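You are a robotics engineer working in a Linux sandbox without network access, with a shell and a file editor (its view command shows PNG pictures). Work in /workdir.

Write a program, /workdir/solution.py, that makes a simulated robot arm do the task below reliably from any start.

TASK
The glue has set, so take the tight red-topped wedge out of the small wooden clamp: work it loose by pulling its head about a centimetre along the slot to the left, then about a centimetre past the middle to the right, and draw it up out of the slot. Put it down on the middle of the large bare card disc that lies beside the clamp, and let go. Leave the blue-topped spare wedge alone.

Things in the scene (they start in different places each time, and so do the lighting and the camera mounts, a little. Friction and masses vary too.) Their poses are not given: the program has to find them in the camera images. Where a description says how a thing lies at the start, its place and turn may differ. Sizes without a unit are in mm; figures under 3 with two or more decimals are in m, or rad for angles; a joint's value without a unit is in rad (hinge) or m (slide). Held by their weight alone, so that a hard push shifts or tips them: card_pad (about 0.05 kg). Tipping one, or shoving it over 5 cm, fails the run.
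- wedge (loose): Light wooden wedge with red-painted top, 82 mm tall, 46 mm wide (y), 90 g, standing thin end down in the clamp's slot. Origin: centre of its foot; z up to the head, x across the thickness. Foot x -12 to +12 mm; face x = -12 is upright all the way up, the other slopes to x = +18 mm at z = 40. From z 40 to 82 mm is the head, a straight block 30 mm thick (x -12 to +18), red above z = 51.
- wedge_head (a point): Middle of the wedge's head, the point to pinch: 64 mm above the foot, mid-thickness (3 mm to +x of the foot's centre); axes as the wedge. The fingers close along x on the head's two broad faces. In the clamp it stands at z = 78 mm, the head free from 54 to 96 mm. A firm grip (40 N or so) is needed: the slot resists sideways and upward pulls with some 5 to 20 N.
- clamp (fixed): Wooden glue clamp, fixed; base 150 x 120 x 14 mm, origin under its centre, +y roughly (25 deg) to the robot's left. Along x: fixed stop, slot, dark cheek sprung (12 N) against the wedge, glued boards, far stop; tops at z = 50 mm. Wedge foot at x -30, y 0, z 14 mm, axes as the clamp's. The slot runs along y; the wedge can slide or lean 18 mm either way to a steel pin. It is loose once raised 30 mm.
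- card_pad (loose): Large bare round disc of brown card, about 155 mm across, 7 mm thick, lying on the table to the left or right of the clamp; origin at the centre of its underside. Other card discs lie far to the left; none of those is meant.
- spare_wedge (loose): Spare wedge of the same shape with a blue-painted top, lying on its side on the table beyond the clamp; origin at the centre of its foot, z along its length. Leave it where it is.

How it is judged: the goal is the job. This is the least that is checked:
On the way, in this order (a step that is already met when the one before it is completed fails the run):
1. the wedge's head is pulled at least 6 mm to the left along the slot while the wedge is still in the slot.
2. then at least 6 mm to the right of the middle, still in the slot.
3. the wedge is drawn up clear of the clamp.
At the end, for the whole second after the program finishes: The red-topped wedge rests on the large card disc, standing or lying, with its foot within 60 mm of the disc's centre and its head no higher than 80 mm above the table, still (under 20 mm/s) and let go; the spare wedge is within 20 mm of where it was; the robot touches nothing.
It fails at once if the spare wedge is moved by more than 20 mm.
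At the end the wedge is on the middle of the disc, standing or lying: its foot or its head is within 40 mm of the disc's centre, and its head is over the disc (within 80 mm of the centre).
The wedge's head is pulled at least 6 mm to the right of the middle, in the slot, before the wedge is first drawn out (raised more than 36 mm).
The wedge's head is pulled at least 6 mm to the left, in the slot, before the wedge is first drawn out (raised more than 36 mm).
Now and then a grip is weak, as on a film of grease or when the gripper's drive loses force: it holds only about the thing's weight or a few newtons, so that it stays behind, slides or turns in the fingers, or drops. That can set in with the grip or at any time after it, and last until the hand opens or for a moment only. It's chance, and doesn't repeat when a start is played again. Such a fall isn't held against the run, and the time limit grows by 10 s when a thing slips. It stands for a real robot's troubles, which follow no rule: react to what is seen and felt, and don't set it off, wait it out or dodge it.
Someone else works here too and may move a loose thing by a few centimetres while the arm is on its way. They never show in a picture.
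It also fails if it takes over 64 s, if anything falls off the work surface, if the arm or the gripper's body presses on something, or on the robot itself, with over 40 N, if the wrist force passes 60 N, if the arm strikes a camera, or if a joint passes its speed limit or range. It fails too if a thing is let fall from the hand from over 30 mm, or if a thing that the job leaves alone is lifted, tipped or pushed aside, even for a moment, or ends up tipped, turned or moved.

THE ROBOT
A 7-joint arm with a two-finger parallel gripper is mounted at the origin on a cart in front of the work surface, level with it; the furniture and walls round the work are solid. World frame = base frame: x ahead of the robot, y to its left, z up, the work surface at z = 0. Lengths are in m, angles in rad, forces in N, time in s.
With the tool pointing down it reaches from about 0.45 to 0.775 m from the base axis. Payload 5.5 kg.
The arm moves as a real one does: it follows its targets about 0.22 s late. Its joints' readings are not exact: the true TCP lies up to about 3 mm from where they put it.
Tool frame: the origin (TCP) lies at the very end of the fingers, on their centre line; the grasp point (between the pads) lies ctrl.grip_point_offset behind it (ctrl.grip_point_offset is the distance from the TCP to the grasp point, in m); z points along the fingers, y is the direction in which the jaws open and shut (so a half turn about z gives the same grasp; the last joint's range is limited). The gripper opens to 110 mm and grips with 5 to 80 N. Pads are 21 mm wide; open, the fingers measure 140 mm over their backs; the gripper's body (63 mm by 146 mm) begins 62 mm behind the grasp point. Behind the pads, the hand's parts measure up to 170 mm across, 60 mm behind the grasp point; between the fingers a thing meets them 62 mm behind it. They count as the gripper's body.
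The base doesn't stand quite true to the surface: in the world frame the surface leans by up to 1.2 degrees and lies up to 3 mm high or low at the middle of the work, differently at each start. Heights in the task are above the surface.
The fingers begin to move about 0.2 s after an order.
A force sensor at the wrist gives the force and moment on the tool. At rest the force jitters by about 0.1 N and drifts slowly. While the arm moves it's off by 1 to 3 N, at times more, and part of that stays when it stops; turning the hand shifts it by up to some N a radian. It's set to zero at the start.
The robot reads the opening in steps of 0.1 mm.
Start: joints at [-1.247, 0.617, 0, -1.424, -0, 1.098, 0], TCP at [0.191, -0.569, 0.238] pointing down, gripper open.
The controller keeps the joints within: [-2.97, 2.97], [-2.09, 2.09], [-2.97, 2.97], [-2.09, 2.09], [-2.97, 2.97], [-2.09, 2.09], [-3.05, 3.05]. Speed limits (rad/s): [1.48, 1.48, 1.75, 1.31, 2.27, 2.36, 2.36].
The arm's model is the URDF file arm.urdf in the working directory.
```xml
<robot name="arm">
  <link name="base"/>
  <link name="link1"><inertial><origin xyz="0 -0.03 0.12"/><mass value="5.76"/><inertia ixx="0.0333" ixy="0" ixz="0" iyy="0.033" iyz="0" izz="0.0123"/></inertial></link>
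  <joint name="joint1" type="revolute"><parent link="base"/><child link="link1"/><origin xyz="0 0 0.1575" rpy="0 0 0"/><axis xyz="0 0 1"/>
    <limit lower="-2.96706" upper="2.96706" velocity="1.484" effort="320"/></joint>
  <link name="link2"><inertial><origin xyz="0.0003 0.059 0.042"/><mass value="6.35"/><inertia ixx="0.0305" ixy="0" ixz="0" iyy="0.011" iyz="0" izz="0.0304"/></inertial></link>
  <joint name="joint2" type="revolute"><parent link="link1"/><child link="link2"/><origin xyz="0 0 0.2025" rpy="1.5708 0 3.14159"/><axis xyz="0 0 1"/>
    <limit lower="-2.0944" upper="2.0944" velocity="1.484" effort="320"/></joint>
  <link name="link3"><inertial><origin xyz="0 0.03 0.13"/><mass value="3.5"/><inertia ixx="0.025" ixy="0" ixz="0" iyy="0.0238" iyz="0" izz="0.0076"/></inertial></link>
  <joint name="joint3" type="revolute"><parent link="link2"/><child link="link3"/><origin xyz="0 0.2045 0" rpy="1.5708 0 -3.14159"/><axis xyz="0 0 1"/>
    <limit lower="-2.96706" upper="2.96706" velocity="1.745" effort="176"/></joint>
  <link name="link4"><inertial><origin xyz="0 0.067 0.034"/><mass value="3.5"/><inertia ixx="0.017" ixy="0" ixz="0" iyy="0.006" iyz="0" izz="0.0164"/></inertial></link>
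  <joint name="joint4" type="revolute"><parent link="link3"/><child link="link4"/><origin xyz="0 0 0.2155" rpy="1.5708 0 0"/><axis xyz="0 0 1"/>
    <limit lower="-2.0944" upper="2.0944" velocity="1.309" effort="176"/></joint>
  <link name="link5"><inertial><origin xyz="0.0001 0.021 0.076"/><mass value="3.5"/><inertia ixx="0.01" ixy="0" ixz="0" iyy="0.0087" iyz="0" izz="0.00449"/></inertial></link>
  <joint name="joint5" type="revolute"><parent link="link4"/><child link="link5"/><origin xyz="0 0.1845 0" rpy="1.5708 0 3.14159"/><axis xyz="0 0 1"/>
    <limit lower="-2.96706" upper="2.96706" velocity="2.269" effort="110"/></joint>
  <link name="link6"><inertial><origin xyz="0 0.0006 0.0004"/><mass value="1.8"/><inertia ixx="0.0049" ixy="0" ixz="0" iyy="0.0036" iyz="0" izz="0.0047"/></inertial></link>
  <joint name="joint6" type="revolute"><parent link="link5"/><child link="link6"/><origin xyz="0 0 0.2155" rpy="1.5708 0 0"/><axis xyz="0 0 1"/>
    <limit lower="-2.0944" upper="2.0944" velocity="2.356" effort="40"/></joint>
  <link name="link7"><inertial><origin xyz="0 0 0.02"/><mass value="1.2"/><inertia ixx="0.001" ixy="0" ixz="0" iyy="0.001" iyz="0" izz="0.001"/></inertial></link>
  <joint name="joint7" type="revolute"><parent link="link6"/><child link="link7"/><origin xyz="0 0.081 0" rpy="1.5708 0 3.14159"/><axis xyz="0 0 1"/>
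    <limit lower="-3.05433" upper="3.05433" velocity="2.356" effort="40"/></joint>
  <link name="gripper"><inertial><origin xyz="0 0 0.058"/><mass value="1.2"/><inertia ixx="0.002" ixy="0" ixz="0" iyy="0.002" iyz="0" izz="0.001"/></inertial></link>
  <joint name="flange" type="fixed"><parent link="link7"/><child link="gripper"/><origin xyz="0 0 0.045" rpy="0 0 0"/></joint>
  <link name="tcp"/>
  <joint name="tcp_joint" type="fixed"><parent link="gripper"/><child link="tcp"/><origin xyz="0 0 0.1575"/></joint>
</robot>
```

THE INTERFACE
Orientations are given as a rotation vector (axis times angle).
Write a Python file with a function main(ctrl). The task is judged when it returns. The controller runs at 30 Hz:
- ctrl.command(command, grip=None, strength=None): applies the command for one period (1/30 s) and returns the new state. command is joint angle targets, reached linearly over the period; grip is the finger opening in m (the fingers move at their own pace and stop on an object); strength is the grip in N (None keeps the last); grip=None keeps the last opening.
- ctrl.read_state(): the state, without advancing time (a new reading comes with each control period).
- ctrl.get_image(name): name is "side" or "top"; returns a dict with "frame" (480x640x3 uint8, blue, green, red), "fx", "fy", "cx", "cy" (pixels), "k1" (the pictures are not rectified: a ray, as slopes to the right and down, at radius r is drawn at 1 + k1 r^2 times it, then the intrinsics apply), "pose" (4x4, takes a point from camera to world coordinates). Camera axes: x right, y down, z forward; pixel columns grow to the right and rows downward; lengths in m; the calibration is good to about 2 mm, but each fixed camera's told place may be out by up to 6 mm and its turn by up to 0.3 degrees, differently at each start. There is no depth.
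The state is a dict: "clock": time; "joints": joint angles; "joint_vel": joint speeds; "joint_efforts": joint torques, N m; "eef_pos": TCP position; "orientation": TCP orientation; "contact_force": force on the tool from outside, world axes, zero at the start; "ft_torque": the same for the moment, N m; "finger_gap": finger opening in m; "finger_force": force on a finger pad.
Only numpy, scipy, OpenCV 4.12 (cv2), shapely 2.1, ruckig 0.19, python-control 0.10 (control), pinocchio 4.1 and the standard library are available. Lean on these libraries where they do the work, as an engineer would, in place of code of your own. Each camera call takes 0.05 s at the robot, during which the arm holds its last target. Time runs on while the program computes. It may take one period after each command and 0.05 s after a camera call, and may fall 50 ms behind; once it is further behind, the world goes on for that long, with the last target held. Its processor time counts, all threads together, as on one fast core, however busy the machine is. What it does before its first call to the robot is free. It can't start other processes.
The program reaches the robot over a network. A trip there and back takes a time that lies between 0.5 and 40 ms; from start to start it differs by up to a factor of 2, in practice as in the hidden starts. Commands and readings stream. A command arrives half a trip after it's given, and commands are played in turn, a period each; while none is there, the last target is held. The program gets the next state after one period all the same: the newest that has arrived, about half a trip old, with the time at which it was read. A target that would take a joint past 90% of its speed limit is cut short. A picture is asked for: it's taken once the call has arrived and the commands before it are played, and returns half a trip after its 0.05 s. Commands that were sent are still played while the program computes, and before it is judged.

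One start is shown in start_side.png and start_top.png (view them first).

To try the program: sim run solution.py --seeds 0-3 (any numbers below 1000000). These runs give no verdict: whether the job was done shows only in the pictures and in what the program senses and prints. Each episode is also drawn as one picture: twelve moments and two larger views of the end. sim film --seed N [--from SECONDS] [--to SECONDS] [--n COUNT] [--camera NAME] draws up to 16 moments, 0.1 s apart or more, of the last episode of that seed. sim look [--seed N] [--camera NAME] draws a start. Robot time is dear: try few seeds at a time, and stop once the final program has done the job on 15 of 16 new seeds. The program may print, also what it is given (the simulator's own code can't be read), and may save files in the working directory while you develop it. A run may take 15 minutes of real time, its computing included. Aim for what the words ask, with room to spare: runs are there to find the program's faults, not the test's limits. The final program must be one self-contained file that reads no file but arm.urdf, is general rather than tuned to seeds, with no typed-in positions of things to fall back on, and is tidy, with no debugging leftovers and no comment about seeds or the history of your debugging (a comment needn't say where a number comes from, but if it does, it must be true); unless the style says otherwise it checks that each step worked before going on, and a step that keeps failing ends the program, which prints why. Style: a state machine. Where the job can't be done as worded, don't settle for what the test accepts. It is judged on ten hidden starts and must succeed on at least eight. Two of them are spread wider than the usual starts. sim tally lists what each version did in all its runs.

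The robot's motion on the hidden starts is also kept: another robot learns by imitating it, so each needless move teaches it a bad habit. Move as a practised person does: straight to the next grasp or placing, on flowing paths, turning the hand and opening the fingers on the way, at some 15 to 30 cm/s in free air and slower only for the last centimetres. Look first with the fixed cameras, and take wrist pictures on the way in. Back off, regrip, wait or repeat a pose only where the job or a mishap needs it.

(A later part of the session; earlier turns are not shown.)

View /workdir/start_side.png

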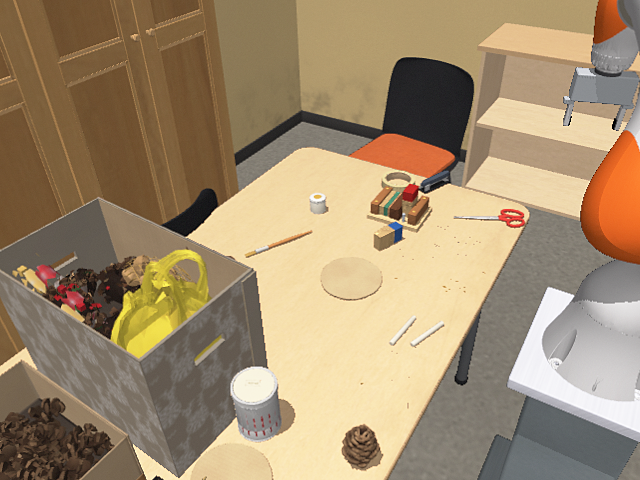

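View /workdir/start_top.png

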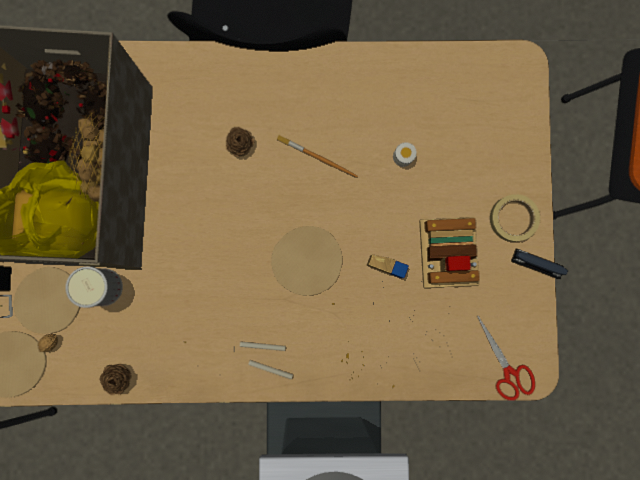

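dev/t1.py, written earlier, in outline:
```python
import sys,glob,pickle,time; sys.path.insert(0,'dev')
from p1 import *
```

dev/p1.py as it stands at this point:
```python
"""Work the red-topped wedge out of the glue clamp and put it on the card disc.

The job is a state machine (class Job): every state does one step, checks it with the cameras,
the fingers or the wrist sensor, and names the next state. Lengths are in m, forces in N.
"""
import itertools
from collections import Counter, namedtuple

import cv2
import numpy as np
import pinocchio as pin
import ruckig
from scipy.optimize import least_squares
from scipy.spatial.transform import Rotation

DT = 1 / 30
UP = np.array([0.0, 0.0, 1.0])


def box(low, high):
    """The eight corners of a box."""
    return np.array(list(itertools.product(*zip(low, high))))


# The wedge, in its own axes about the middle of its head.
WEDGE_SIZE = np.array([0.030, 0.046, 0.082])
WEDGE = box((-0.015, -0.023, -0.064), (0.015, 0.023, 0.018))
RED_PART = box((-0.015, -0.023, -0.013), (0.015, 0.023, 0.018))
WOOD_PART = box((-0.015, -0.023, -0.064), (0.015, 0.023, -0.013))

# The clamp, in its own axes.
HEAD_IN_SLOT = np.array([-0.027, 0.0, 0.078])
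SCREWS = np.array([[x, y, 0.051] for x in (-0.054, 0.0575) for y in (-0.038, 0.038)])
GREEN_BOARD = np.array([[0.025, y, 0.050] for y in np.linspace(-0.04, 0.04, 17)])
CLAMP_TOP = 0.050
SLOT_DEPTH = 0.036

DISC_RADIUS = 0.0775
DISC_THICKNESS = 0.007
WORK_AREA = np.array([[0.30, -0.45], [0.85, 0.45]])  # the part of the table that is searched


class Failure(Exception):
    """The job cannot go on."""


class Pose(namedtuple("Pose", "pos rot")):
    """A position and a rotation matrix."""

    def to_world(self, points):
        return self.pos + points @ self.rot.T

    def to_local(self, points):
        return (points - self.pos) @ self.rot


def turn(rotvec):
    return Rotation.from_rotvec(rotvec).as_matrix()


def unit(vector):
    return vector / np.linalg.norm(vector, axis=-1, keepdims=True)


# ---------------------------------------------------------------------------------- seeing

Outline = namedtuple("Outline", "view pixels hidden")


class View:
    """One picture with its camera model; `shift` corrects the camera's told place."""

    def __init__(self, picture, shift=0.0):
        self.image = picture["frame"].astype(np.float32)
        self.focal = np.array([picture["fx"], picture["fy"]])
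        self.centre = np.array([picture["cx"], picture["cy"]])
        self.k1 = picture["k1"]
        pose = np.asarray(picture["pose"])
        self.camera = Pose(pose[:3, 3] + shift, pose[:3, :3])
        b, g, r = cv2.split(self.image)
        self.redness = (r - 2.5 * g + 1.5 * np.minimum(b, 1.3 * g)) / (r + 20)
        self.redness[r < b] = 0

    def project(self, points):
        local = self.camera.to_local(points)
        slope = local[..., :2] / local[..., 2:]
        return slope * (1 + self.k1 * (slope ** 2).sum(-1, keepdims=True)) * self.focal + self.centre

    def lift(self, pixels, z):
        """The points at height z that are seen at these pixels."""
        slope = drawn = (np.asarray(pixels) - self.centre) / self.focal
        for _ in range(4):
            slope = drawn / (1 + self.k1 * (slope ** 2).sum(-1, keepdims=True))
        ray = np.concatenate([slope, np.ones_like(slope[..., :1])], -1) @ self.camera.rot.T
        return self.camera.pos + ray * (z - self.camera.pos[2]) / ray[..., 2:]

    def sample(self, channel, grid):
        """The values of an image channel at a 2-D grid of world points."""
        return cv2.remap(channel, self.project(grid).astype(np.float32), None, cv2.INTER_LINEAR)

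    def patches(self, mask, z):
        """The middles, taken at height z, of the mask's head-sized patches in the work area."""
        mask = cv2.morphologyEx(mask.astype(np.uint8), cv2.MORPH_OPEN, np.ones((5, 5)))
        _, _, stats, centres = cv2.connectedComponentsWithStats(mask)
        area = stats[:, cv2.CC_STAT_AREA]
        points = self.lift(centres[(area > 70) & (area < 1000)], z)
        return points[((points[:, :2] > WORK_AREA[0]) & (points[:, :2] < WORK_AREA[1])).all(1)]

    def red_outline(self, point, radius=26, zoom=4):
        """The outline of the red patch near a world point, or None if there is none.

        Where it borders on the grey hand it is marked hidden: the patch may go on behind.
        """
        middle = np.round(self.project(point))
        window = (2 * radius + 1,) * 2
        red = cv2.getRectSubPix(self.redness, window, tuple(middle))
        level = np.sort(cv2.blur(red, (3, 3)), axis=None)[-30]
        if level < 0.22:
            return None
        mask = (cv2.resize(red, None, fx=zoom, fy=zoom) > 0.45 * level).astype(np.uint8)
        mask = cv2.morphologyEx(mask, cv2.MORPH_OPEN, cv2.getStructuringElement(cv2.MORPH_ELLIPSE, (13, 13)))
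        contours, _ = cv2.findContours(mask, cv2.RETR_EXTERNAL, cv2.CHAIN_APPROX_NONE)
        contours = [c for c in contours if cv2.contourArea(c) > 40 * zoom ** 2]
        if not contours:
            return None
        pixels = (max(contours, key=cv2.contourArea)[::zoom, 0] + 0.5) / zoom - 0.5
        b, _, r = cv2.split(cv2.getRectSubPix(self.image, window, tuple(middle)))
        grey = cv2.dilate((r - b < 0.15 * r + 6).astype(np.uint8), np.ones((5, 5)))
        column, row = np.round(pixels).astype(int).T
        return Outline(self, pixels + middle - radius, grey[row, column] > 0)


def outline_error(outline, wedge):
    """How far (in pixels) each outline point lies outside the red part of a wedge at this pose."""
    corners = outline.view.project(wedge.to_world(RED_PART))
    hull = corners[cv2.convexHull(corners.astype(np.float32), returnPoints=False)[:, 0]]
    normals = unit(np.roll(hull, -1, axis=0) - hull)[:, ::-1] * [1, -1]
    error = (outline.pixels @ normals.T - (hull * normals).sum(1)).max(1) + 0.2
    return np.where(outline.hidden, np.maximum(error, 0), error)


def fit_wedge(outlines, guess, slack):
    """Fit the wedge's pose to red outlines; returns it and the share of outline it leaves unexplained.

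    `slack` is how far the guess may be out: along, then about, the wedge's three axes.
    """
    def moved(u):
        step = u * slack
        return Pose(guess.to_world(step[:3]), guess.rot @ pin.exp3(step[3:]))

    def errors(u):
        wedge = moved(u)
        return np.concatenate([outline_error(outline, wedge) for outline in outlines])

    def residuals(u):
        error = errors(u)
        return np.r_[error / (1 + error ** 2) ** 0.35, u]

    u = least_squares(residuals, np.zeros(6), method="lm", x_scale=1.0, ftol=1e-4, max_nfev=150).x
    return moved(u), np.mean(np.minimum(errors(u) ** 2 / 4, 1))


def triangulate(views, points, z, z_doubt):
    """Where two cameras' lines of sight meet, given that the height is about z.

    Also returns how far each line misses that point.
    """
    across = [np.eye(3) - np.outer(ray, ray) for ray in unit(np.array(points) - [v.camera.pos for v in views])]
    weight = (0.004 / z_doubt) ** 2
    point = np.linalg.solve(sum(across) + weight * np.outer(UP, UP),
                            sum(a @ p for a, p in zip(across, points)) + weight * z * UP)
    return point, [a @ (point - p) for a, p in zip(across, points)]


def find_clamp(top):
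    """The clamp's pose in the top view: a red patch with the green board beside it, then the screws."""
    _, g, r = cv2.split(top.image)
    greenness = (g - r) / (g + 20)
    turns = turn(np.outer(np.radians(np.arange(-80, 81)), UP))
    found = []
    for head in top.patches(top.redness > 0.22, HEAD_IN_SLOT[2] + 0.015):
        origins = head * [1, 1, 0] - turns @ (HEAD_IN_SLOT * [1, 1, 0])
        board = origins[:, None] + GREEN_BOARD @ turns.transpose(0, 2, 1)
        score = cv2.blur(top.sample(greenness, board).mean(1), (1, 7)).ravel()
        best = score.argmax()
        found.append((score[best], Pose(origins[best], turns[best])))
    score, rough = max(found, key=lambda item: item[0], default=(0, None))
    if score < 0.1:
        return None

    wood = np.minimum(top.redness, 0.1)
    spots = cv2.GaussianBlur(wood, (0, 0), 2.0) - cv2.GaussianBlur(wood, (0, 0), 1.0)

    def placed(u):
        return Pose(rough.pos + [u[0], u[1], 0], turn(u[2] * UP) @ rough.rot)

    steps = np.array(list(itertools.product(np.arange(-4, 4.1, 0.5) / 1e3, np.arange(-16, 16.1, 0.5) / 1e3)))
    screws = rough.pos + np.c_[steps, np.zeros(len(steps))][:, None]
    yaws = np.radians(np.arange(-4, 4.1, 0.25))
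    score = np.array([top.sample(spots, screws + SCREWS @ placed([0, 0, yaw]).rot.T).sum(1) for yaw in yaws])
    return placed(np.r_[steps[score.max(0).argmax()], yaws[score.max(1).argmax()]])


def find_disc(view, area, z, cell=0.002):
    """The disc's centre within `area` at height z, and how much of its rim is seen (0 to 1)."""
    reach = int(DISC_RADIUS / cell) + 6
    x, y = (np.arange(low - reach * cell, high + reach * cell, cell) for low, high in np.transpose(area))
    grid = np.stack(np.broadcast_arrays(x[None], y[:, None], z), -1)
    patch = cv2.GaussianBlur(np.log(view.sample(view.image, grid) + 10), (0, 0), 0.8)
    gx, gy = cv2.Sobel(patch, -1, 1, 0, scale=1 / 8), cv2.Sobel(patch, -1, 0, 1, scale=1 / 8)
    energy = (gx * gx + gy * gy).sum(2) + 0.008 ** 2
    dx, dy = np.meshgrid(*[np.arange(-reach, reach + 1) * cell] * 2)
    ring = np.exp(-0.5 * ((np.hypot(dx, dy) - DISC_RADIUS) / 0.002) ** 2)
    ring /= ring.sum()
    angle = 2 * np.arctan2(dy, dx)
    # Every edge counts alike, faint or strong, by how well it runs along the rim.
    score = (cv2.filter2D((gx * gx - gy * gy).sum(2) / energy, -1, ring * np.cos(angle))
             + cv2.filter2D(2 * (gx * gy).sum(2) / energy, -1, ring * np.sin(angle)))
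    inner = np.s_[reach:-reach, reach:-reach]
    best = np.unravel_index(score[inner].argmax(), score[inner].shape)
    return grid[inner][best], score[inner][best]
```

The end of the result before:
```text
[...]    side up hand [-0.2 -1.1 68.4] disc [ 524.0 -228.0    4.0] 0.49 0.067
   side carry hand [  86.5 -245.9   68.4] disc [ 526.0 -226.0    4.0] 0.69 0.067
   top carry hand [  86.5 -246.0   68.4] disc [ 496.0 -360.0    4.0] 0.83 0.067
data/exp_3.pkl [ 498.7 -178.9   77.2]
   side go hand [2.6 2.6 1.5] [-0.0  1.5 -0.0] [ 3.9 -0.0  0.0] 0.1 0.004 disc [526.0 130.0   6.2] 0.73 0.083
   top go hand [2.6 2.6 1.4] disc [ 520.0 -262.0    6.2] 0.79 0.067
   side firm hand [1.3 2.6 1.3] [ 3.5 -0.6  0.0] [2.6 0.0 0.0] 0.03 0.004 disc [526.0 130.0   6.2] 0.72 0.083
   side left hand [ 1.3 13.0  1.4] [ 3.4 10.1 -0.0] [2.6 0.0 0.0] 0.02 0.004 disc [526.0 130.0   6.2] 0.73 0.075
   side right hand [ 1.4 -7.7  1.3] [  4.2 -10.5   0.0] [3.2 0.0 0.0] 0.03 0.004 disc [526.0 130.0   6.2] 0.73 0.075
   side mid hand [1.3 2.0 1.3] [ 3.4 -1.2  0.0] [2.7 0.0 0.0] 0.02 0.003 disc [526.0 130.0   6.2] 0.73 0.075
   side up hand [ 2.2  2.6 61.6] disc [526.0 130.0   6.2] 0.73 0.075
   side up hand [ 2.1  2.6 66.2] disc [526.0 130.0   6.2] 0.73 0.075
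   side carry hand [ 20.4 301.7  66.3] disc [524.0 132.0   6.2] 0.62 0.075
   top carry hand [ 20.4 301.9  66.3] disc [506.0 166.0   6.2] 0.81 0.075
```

```bash
cd /workdir; cat > dev/t2.py <<'E'
from t1 import *
def tile(v,w,o,c=None,R=22,Z=6):
    x,y=np.round(v.project(w.pos)).astype(int); im=cv2.resize(v.image[y-R:y+R,x-R:x+R].astype(np.uint8),None,fx=Z,fy=Z,interpolation=cv2.INTER_NEAREST)
    f=lambda p:np.round((p-[x-R,y-R]+.5)*Z).astype(np.int32)
    if o:
      for p,h in zip(f(o.pixels),o.hidden): cv2.circle(im,tuple(map(int,p)),1,(255,0,255) if h else (255,255,0),-1)
    cv2.polylines(im,[cv2.convexHull(f(v.project(w.to_world(RED_PART))))],True,(0,255,0))
    if c is not None:
        for p in f(v.project(c.to_world(SCREWS))): cv2.circle(im,tuple(map(int,p)),3,(255,0,0),-1)
    return im
if __name__=='__main__':
  T=[]
  for s in (0,11,15,20,22,24,32,34,37,38,2,25):
    d=pickle.load(open(f'data/cap_{s}.pkl','rb')); top,side,c,fits,P,sh=start(d['top'],d['side'])
    T.append(np.vstack([tile(v,f[0],v.red_outline(f[0].pos),c if v is top else None) for v,f in zip((top,side),fits)]))
  cv2.imwrite('pics/z.png',np.vstack([np.hstack(T[:6]),np.hstack(T[6:])]))
E
python3 dev/t2.py
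```

View /workdir/pics/z.png

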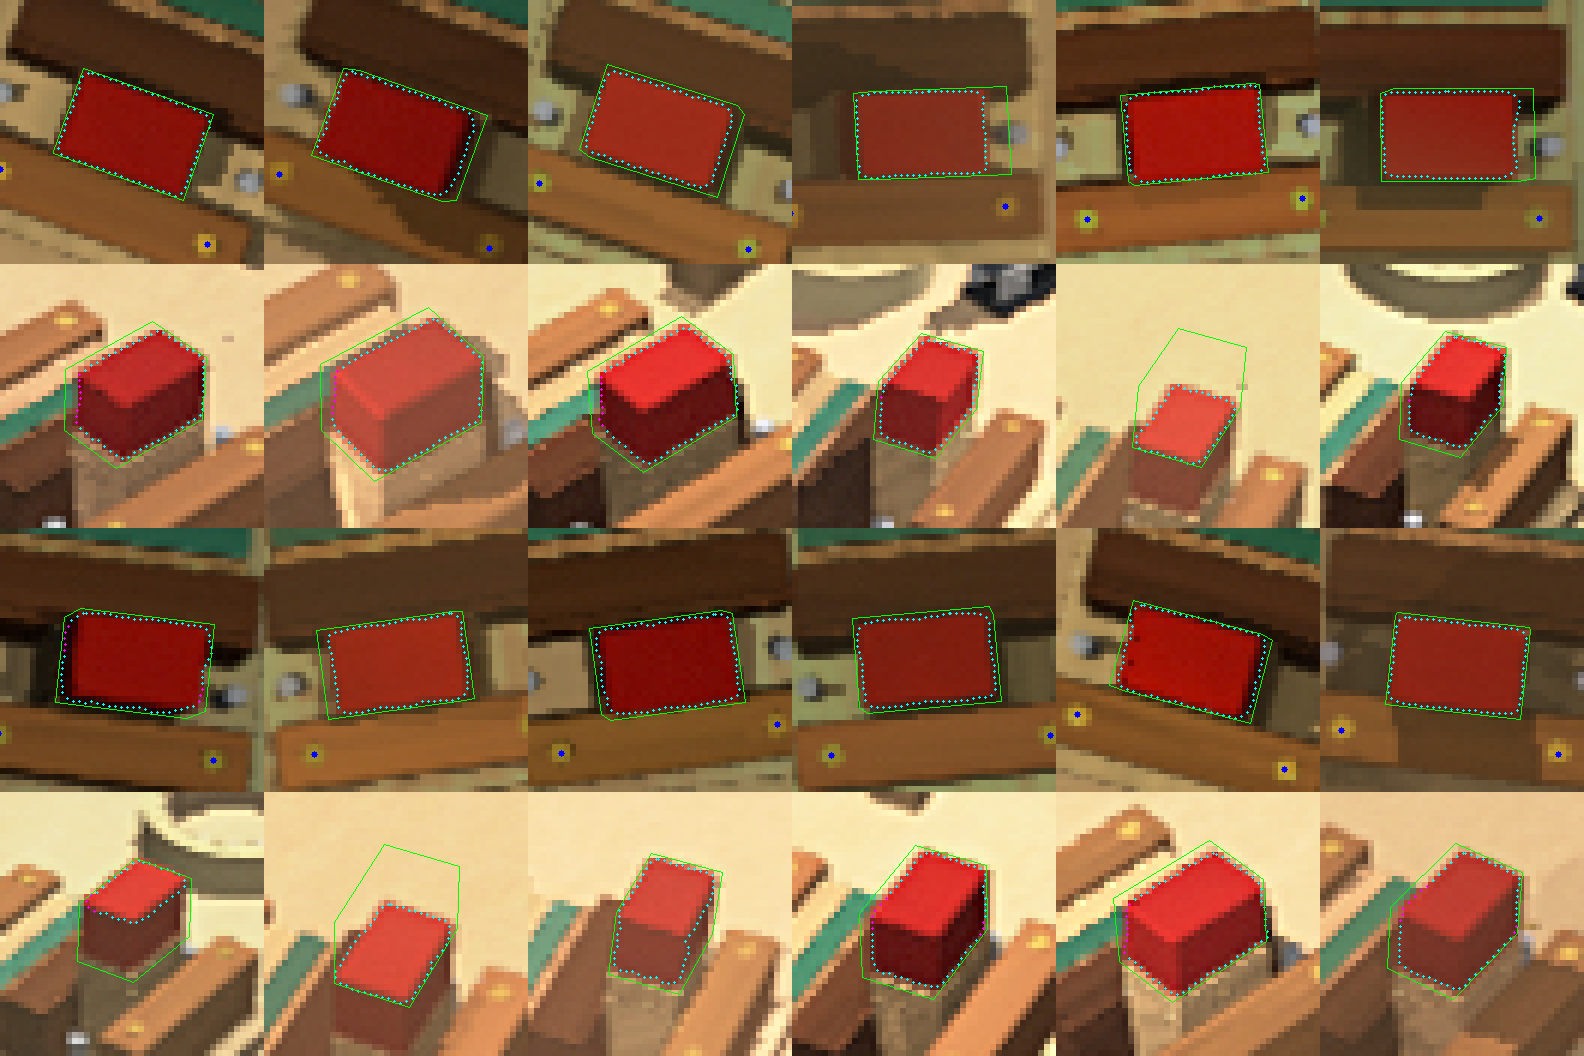

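```bash
cd /workdir; cat > dev/t3.py <<'E'
from t1 import *
np.set_printoptions(precision=2)
for f in sorted(glob.glob('data/cap_*')):
    d=pickle.load(open(f,'rb')); top,side=View(d['top']),View(d['side']); c=find_clamp(top)
    b,g,r=cv2.split(side.image); a=(r-2*g+b)/(r+20); u=side.project(c.to_world(HEAD_IN_SLOT+[0,0,.002])); x,y=u.astype(int)
    yy,xx=np.nonzero(a[y-20:y+20,x-20:x+20]>.31); off=np.array([xx.mean()+x-20,yy.mean()+y-20])-u
    pts=np.array([[-.027,0,.096],[-.027,.023,.08],[-.027,.023,.052],[0,.05,.03],[0,.03,.05],[-.054,.052,.03],[-.054,.02,.05]])
    uv=np.round(side.project(c.to_world(pts))+off).astype(int); im=cv2.blur(side.image,(3,3)); C=im[uv[:,1],uv[:,0]]
    m=(a>.15)&(r>140)&(r>1.8*g); m[:,:330]=0;m[175:]=0;m[:,480:]=0
    C=np.vstack([C,np.median(side.image[m],0)]); b,g,r=C.T
    print('%3s'%f[9:-4],C[1].astype(int),C[3].astype(int),(r-2*g+b)/(r+20),(r-1.75*g+.75*b)/(r+20))
E
python3 dev/t3.py 2>/dev/null
```

```text
  0 [ 26  29 113] [27 38 61] [0.67 0.60 0.02 0.14 0.13 0.09 0.09 0.26] [0.67 0.61 0.07 0.17 0.17 0.14 0.15 0.31]
  1 [ 24  26 105] [26 37 58] [ 0.66  0.61 -0.03  0.14  0.16  0.11  0.13  0.26] [0.66 0.61 0.03 0.17 0.20 0.16 0.18 0.31]
 11 [ 59  75 185] [ 59  83 117] [ 0.47  0.46 -0.09  0.08  0.09  0.06  0.06  0.27] [ 0.49  0.48 -0.03  0.12  0.13  0.11  0.11  0.32]
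 15 [17 18 92] [16 25 42] [ 0.69  0.64 -0.03  0.13  0.17  0.08  0.08  0.25] [0.70 0.65 0.02 0.16 0.22 0.13 0.14 0.30]
 17 [ 20  22 104] [24 38 63] [ 0.69  0.64 -0.00  0.13  0.16  0.07  0.09  0.30] [0.69 0.65 0.05 0.17 0.20 0.12 0.15 0.35]
  2 [ 33  38 167] [35 51 83] [ 0.68  0.66 -0.04  0.15  0.14  0.06  0.05  0.26] [0.69 0.66 0.02 0.19 0.18 0.11 0.11 0.31]
 20 [ 28  31 115] [31 41 60] [ 0.66  0.60 -0.03  0.10  0.10  0.09  0.10  0.25] [0.67 0.61 0.02 0.14 0.13 0.14 0.15 0.30]
 22 [ 57  77 176] [53 76 98] [ 0.38  0.40 -0.00 -0.02  0.07  0.01  0.08  0.23] [0.41 0.43 0.05 0.03 0.12 0.06 0.13 0.28]
 24 [18 21 95] [16 26 44] [ 0.68  0.61 -0.07  0.13  0.19  0.04  0.06  0.25] [ 0.68  0.62 -0.01  0.16  0.23  0.09  0.12  0.30]
 25 [ 40  53 118] [40 59 82] [0.54 0.37 0.01 0.05 0.09 0.05 0.06 0.26] [0.55 0.40 0.06 0.09 0.14 0.10 0.11 0.31]
  3 [20 23 95] [24 34 52] [ 0.67  0.60 -0.01  0.13  0.16  0.07  0.06  0.27] [0.68 0.60 0.04 0.16 0.20 0.11 0.12 0.32]
 31 [21 23 95] [19 28 45] [ 0.68  0.61 -0.07  0.12  0.14  0.07  0.09  0.24] [ 0.69  0.61 -0.01  0.16  0.19  0.12  0.14  0.29]
 32 [39 53 98] [42 59 74] [ 0.49  0.26 -0.01 -0.03  0.03 -0.02  0.04  0.24] [0.51 0.29 0.04 0.02 0.09 0.03 0.10 0.29]
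 34 [ 49  68 145] [46 66 89] [0.53 0.36 0.10 0.04 0.12 0.06 0.09 0.22] [0.55 0.39 0.15 0.08 0.16 0.11 0.15 0.27]
 37 [ 51  69 139] [ 55  77 113] [ 0.52  0.33 -0.01  0.10  0.12  0.06  0.05  0.25] [0.53 0.36 0.04 0.14 0.16 0.11 0.11 0.30]
 38 [17 20 97] [21 32 54] [ 0.68  0.63 -0.03  0.15  0.14  0.09  0.08  0.26] [0.69 0.64 0.03 0.18 0.19 0.15 0.14 0.31]
```

```bash
cd /workdir; python3 - <<'E'
s=open('dev/p1.py').read()
s=s.replace("""        self.redness = (r - 2.5 * g + 1.5 * np.minimum(b, 1.3 * g)) / (r + 20)
        self.redness[r < b] = 0
""","""        self.redness = (r - 2 * g + b) / (r + 20) * (r > 1.3 * b)
""")
a=s.index('        middle = np.round(self.project(point))'); b=s.index('def outline_error')
s=s[:a]+'''        middle = np.round(self.project(point))
        red, colour = (cv2.getRectSubPix(channel, (2 * radius + 1,) * 2, tuple(middle))
                       for channel in (self.redness, self.image))
        level = np.sort(cv2.blur(red, (3, 3)), axis=None)[-30]
        cross = cv2.getStructuringElement(cv2.MORPH_CROSS, (3, 3))
        mask = cv2.morphologyEx((red > max(0.19, 0.4 * level)).astype(np.uint8), cv2.MORPH_OPEN, cross)
        inner, outer = cv2.erode(mask, cross), 1 - cv2.dilate(mask, np.ones((3, 3)))

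        # The edge lies where the colour is half way between those just inside and just outside.
        paint, behind = (cv2.GaussianBlur(colour * part[..., None], (11, 11), 1.0)
                         / (cv2.GaussianBlur(part.astype(np.float32), (11, 11), 1.0)[..., None] + 1e-12)
                         for part in (inner, outer))
        share = ((colour - behind) * (paint - behind)).sum(2) / (((paint - behind) ** 2).sum(2) + 1)
        share = np.clip(share, inner, 1 - outer)
        mask = (cv2.resize(share, None, fx=zoom, fy=zoom) > 0.5).astype(np.uint8)
        contours, _ = cv2.findContours(mask, cv2.RETR_EXTERNAL, cv2.CHAIN_APPROX_NONE)
        contours = [c for c in contours if cv2.contourArea(c) > 50 * zoom ** 2]
        if level < 0.25 or not contours:
            return None
        pixels = (max(contours, key=cv2.contourArea)[::zoom, 0] + 0.5) / zoom - 0.5
        column, row = np.round(pixels).astype(int).T
        b, g, r = behind[row, column].T
        return Outline(self, pixels + middle - radius, (r - b < 0.2 * r + 6) & (g - r < 0.1 * g + 6))


'''+s[b:]
s=s.replace("top.redness > 0.22","top.redness > 0.3").replace(".max(1) + 0.2",".max(1) + 0.15")
open('dev/p1.py','w').write(s)
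E
python3 dev/t1.py; python3 dev/t2.py
```

View /workdir/pics/z.png

```text
0 yaw -19.8 [-27.3   0.2  78.0] mis 0.01 0.21 [495.2  39.1  75.1] [-2.3  1.5  0.0] disc [ 529.6 -237.4    0.1] [-4.0 10.0  0.0] 0.59 0.74 t 0.04 0.10
1 yaw 18.0 [-27.1  -0.9  78.0] mis 0.07 0.06 [486.9 -54.3  80.8] [ 0.7 -2.2  0.2] disc [522.8 315.0   7.4] [-4.0  4.0  0.0] 0.64 0.68 t 0.03 0.09
11 yaw -18.8 [-27.4   0.1  78.0] mis 0.09 0.09 [492.1 285.6  79.0] [6.8 2.8 0.5] disc [521.1  -7.3   7.6] [2.0 2.0 0.0] 0.72 0.69 t 0.03 0.09
15 yaw -18.0 [-25.7   2.4  78.0] mis 0.28 0.17 [619.8 156.6  77.2] [-3.5 -1.0 -0.4] disc [ 637.1 -222.3    0.2] [-4.0 16.0  0.0] 0.50 0.64 t 0.03 0.09
17 yaw -5.0 [-27.1   0.1  78.0] mis 0.07 0.11 [535.3 123.0  81.2] [ 1.1 -2.5 -0.1] disc [ 526.8 -177.1    8.2] [0.0 6.0 0.0] 0.56 0.69 t 0.03 0.08
2 yaw -16.5 [-27.6   1.4  78.0] mis 0.15 0.17 [589.1 222.2  77.3] [0.1 0.8 0.1] disc [638.0 -71.2   0.3] [-2.0 16.0  0.0] 0.64 0.67 t 0.04 0.09
20 yaw 1.0 [-27.9   0.5  78.0] mis 0.19 0.08 [ 527.2 -207.6   79.9] [ 5.4  1.0 -0.2] disc [547.2 147.1   5.8] [-4.0  6.0  0.0] 0.73 0.74 t 0.03 0.09
22 yaw 6.0 [-27.3   0.4  78.0] mis 0.06 0.30 [501.4 -39.0  77.8] [ 0.3  0.4 -0.0] disc [521.5 223.3   5.5] [-6.0  0.0  0.0] 0.56 0.74 t 0.03 0.08
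24 yaw 0.3 [-27.4  -5.4  78.0] mis 0.25 0.12 [ 555.1 -182.7   79.8] [ 2.3 -0.5  0.2] disc [569.1 126.4  11.1] [ 0.0 -6.0  0.0] 0.49 0.67 t 0.03 0.08
25 yaw -5.2 [-25.7   0.2  78.0] mis 0.08 0.10 [460.9  92.4  77.7] [ 1.8  1.2 -0.1] disc [ 477.3 -217.0    5.6] [-6.0  0.0  0.0] 0.72 0.71 t 0.03 0.07
3 yaw 3.5 [-28.0  -0.3  78.0] mis 0.07 0.09 [ 498.2 -177.7   77.2] [ 0.5  0.9 -0.2] disc [526.3 128.5   5.4] [0.0 2.0 0.0] 0.46 0.73 t 0.03 0.08
31 yaw -1.5 [-28.2  -1.4  78.0] mis 0.25 0.11 [ 595.0 -103.0   78.1] [-4.8 -2.5 -0.2] disc [636.8 222.1   9.4] [ 0.0 -6.0  0.0] 0.50 0.60 t 0.03 0.08
32 yaw -7.2 [-27.5  -0.5  78.0] mis 0.24 0.11 [ 624.4 -190.6   78.5] [-0.2 -0.5  0.1] disc [618.7  93.9   6.1] [-4.0  2.0  0.0] 0.51 0.64 t 0.03 0.08
34 yaw 6.2 [-27.6   3.3  78.0] mis 0.21 0.32 [511.9 215.4  77.4] [1.0 1.1 0.1] disc [ 566.5 -111.6    2.6] [-6.0  8.0  0.0] 0.56 0.73 t 0.03 0.08
37 yaw 8.5 [-27.4   0.4  78.0] mis 0.11 0.06 [473.6 -47.3  80.0] [ 1.1 -1.2  0.1] disc [522.2 293.0   2.7] [-8.0 12.0  0.0] 0.59 0.75 t 0.03 0.08
38 yaw 5.2 [-27.8   1.0  78.0] mis 0.26 0.14 [581.7 146.4  78.8] [-2.8 -2.2 -0.4] disc [ 637.3 -190.6    9.1] [ 0.0 -4.0  0.0] 0.56 0.69 t 0.04 0.07
data/exp_0.pkl [495.2  39.1  75.1]
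   side go hand [ 6.3 -0.9  3.6] [ 0.1 -3.6 -0.0] [ 1.0 -0.0 -0.0] 0.04 0.004 disc [ 526.0 -230.0    4.1] 0.51 0.067
   top go hand [ 6.3 -0.9  3.5] disc [506.0  42.0   4.1] 0.78 0.067
   side firm hand [ 0.2 -1.1  3.3] [ 1.2 -3.9  0.0] [ 0.9 -0.0 -0.0] 0.02 0.004 disc [ 524.0 -228.0    4.1] 0.47 0.067
   side left hand [-0.1  9.4  3.4] [1.5 6.1 0.0] [ 0.8 -0.0 -0.0] 0.01 0.004 disc [ 524.0 -228.0    4.1] 0.52 0.067
   side right hand [  0.4 -11.8   3.3] [  1.3 -14.6   0.0] [ 1.0 -0.0 -0.0] 0.01 0.006 disc [518.0  16.0   4.1] 0.41 0.067
   side mid hand [ 0.1 -1.7  3.3] [ 0.9 -4.6  0.0] [ 1.0 -0.0 -0.0] 0.01 0.004 disc [ 526.0 -228.0    4.1] 0.49 0.067
   side up hand [ 1.2 -1.0 63.7] disc [ 526.0 -228.0    4.1] 0.50 0.067
   side up hand [ 1.1 -1.0 68.4] disc [ 526.0 -228.0    4.1] 0.48 0.067
   side carry hand [  88.8 -245.4   68.4] disc [ 528.0 -226.0    4.1] 0.70 0.067
   top carry hand [  88.9 -245.6   68.4] disc [ 496.0 -360.0    4.1] 0.83 0.067
data/exp_3.pkl [ 498.2 -177.7   77.2]
   side go hand [3.1 1.4 1.5] [-0.2  0.8 -0.0] [ 3.1 -0.0  0.0] 0.06 0.003 disc [526.0 130.0   6.2] 0.73 0.083
   top go hand [3.1 1.4 1.4] disc [ 520.0 -262.0    6.2] 0.79 0.067
   side firm hand [1.8 1.4 1.3] [ 4.0 -1.1  0.0] [2.9 0.0 0.0] 0.07 0.005 disc [526.0 130.0   6.2] 0.72 0.083
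   side left hand [ 1.7 11.8  1.4] [4.1 8.8 0.0] [2.4 0.0 0.0] 0.06 0.004 disc [526.0 130.0   6.2] 0.73 0.075
   side right hand [ 1.8 -8.9  1.3] [  4.7 -11.4   0.0] [2.8 0.0 0.0] 0.07 0.006 disc [526.0 130.0   6.2] 0.73 0.075
   side mid hand [1.7 0.8 1.3] [ 4.5 -1.9  0.0] [2.7 0.0 0.0] 0.07 0.005 disc [526.0 130.0   6.2] 0.73 0.075
   side up hand [ 2.7  1.4 61.6] disc [526.0 130.0   6.2] 0.73 0.075
   side up hand [ 2.6  1.4 66.2] disc [526.0 130.0   6.2] 0.73 0.075
   side carry hand [ 20.9 300.5  66.3] disc [524.0 132.0   6.2] 0.62 0.075
   top carry hand [ 20.9 300.7  66.3] disc [506.0 166.0   6.2] 0.81 0.075
```

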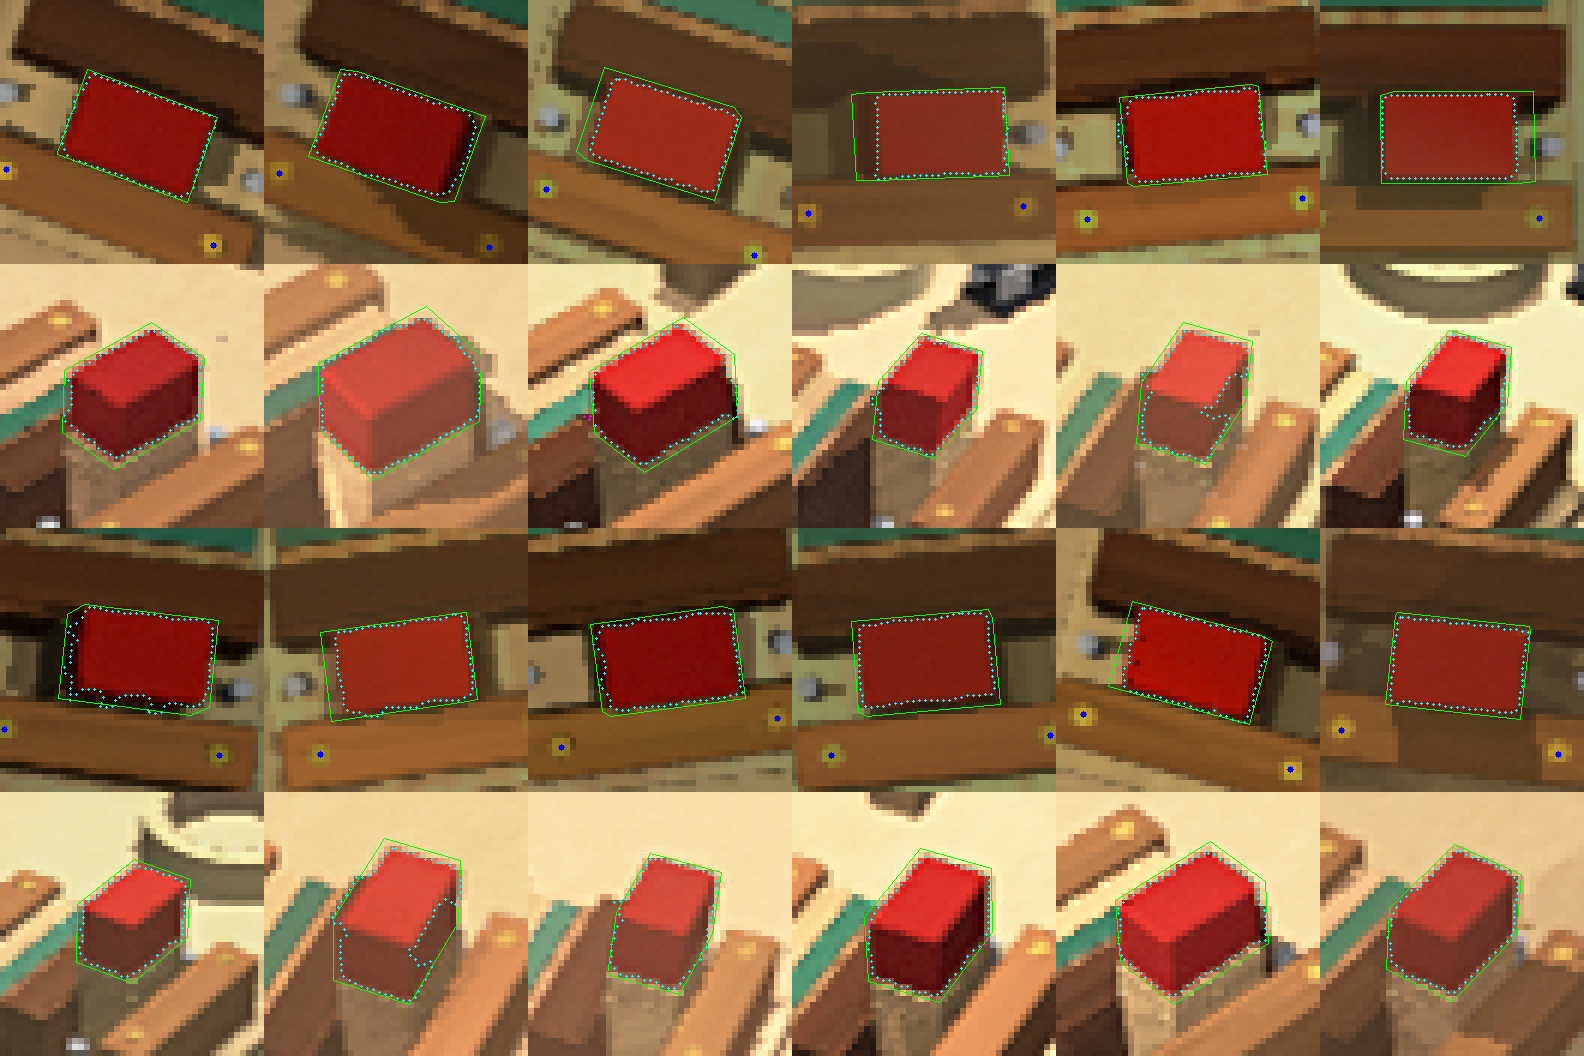

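```bash
cd /workdir; cat > dev/t4.py <<'E'
from t1 import *
import p1
np.set_printoptions(precision=2)
data=[]
for s in (0,1,17,3,15,2,38,31,20,24):
    d=pickle.load(open(f'data/cap_{s}.pkl','rb')); top,side,c,fits,P,sh=start(d['top'],d['side'])
    data.append((side.red_outline(fits[1][0].pos),fits[1][0]))
    if s in(0,1,17,3,2): data.append((top.red_outline(fits[0][0].pos),fits[0][0]))
def res(u):
    p1.RED_PART=box((-.015+u[0]/1e3,-.023+u[1]/1e3,-.013+u[2]/1e3),(.015-u[0]/1e3,.023-u[1]/1e3,.018-u[2]/1e3))
    return np.concatenate([outline_error(o,Pose(w.pos+np.r_[u[3+2*i:5+2*i],0]/1e3,w.rot)) for i,(o,w) in enumerate(data)])
r=least_squares(res,np.zeros(3+2*len(data)),loss='soft_l1',diff_step=None); print(r.x[:3],r.fun.std())
E
python3 dev/t4.py
```

```text
[0.64 0.81 1.84] 0.3303537262108548
```

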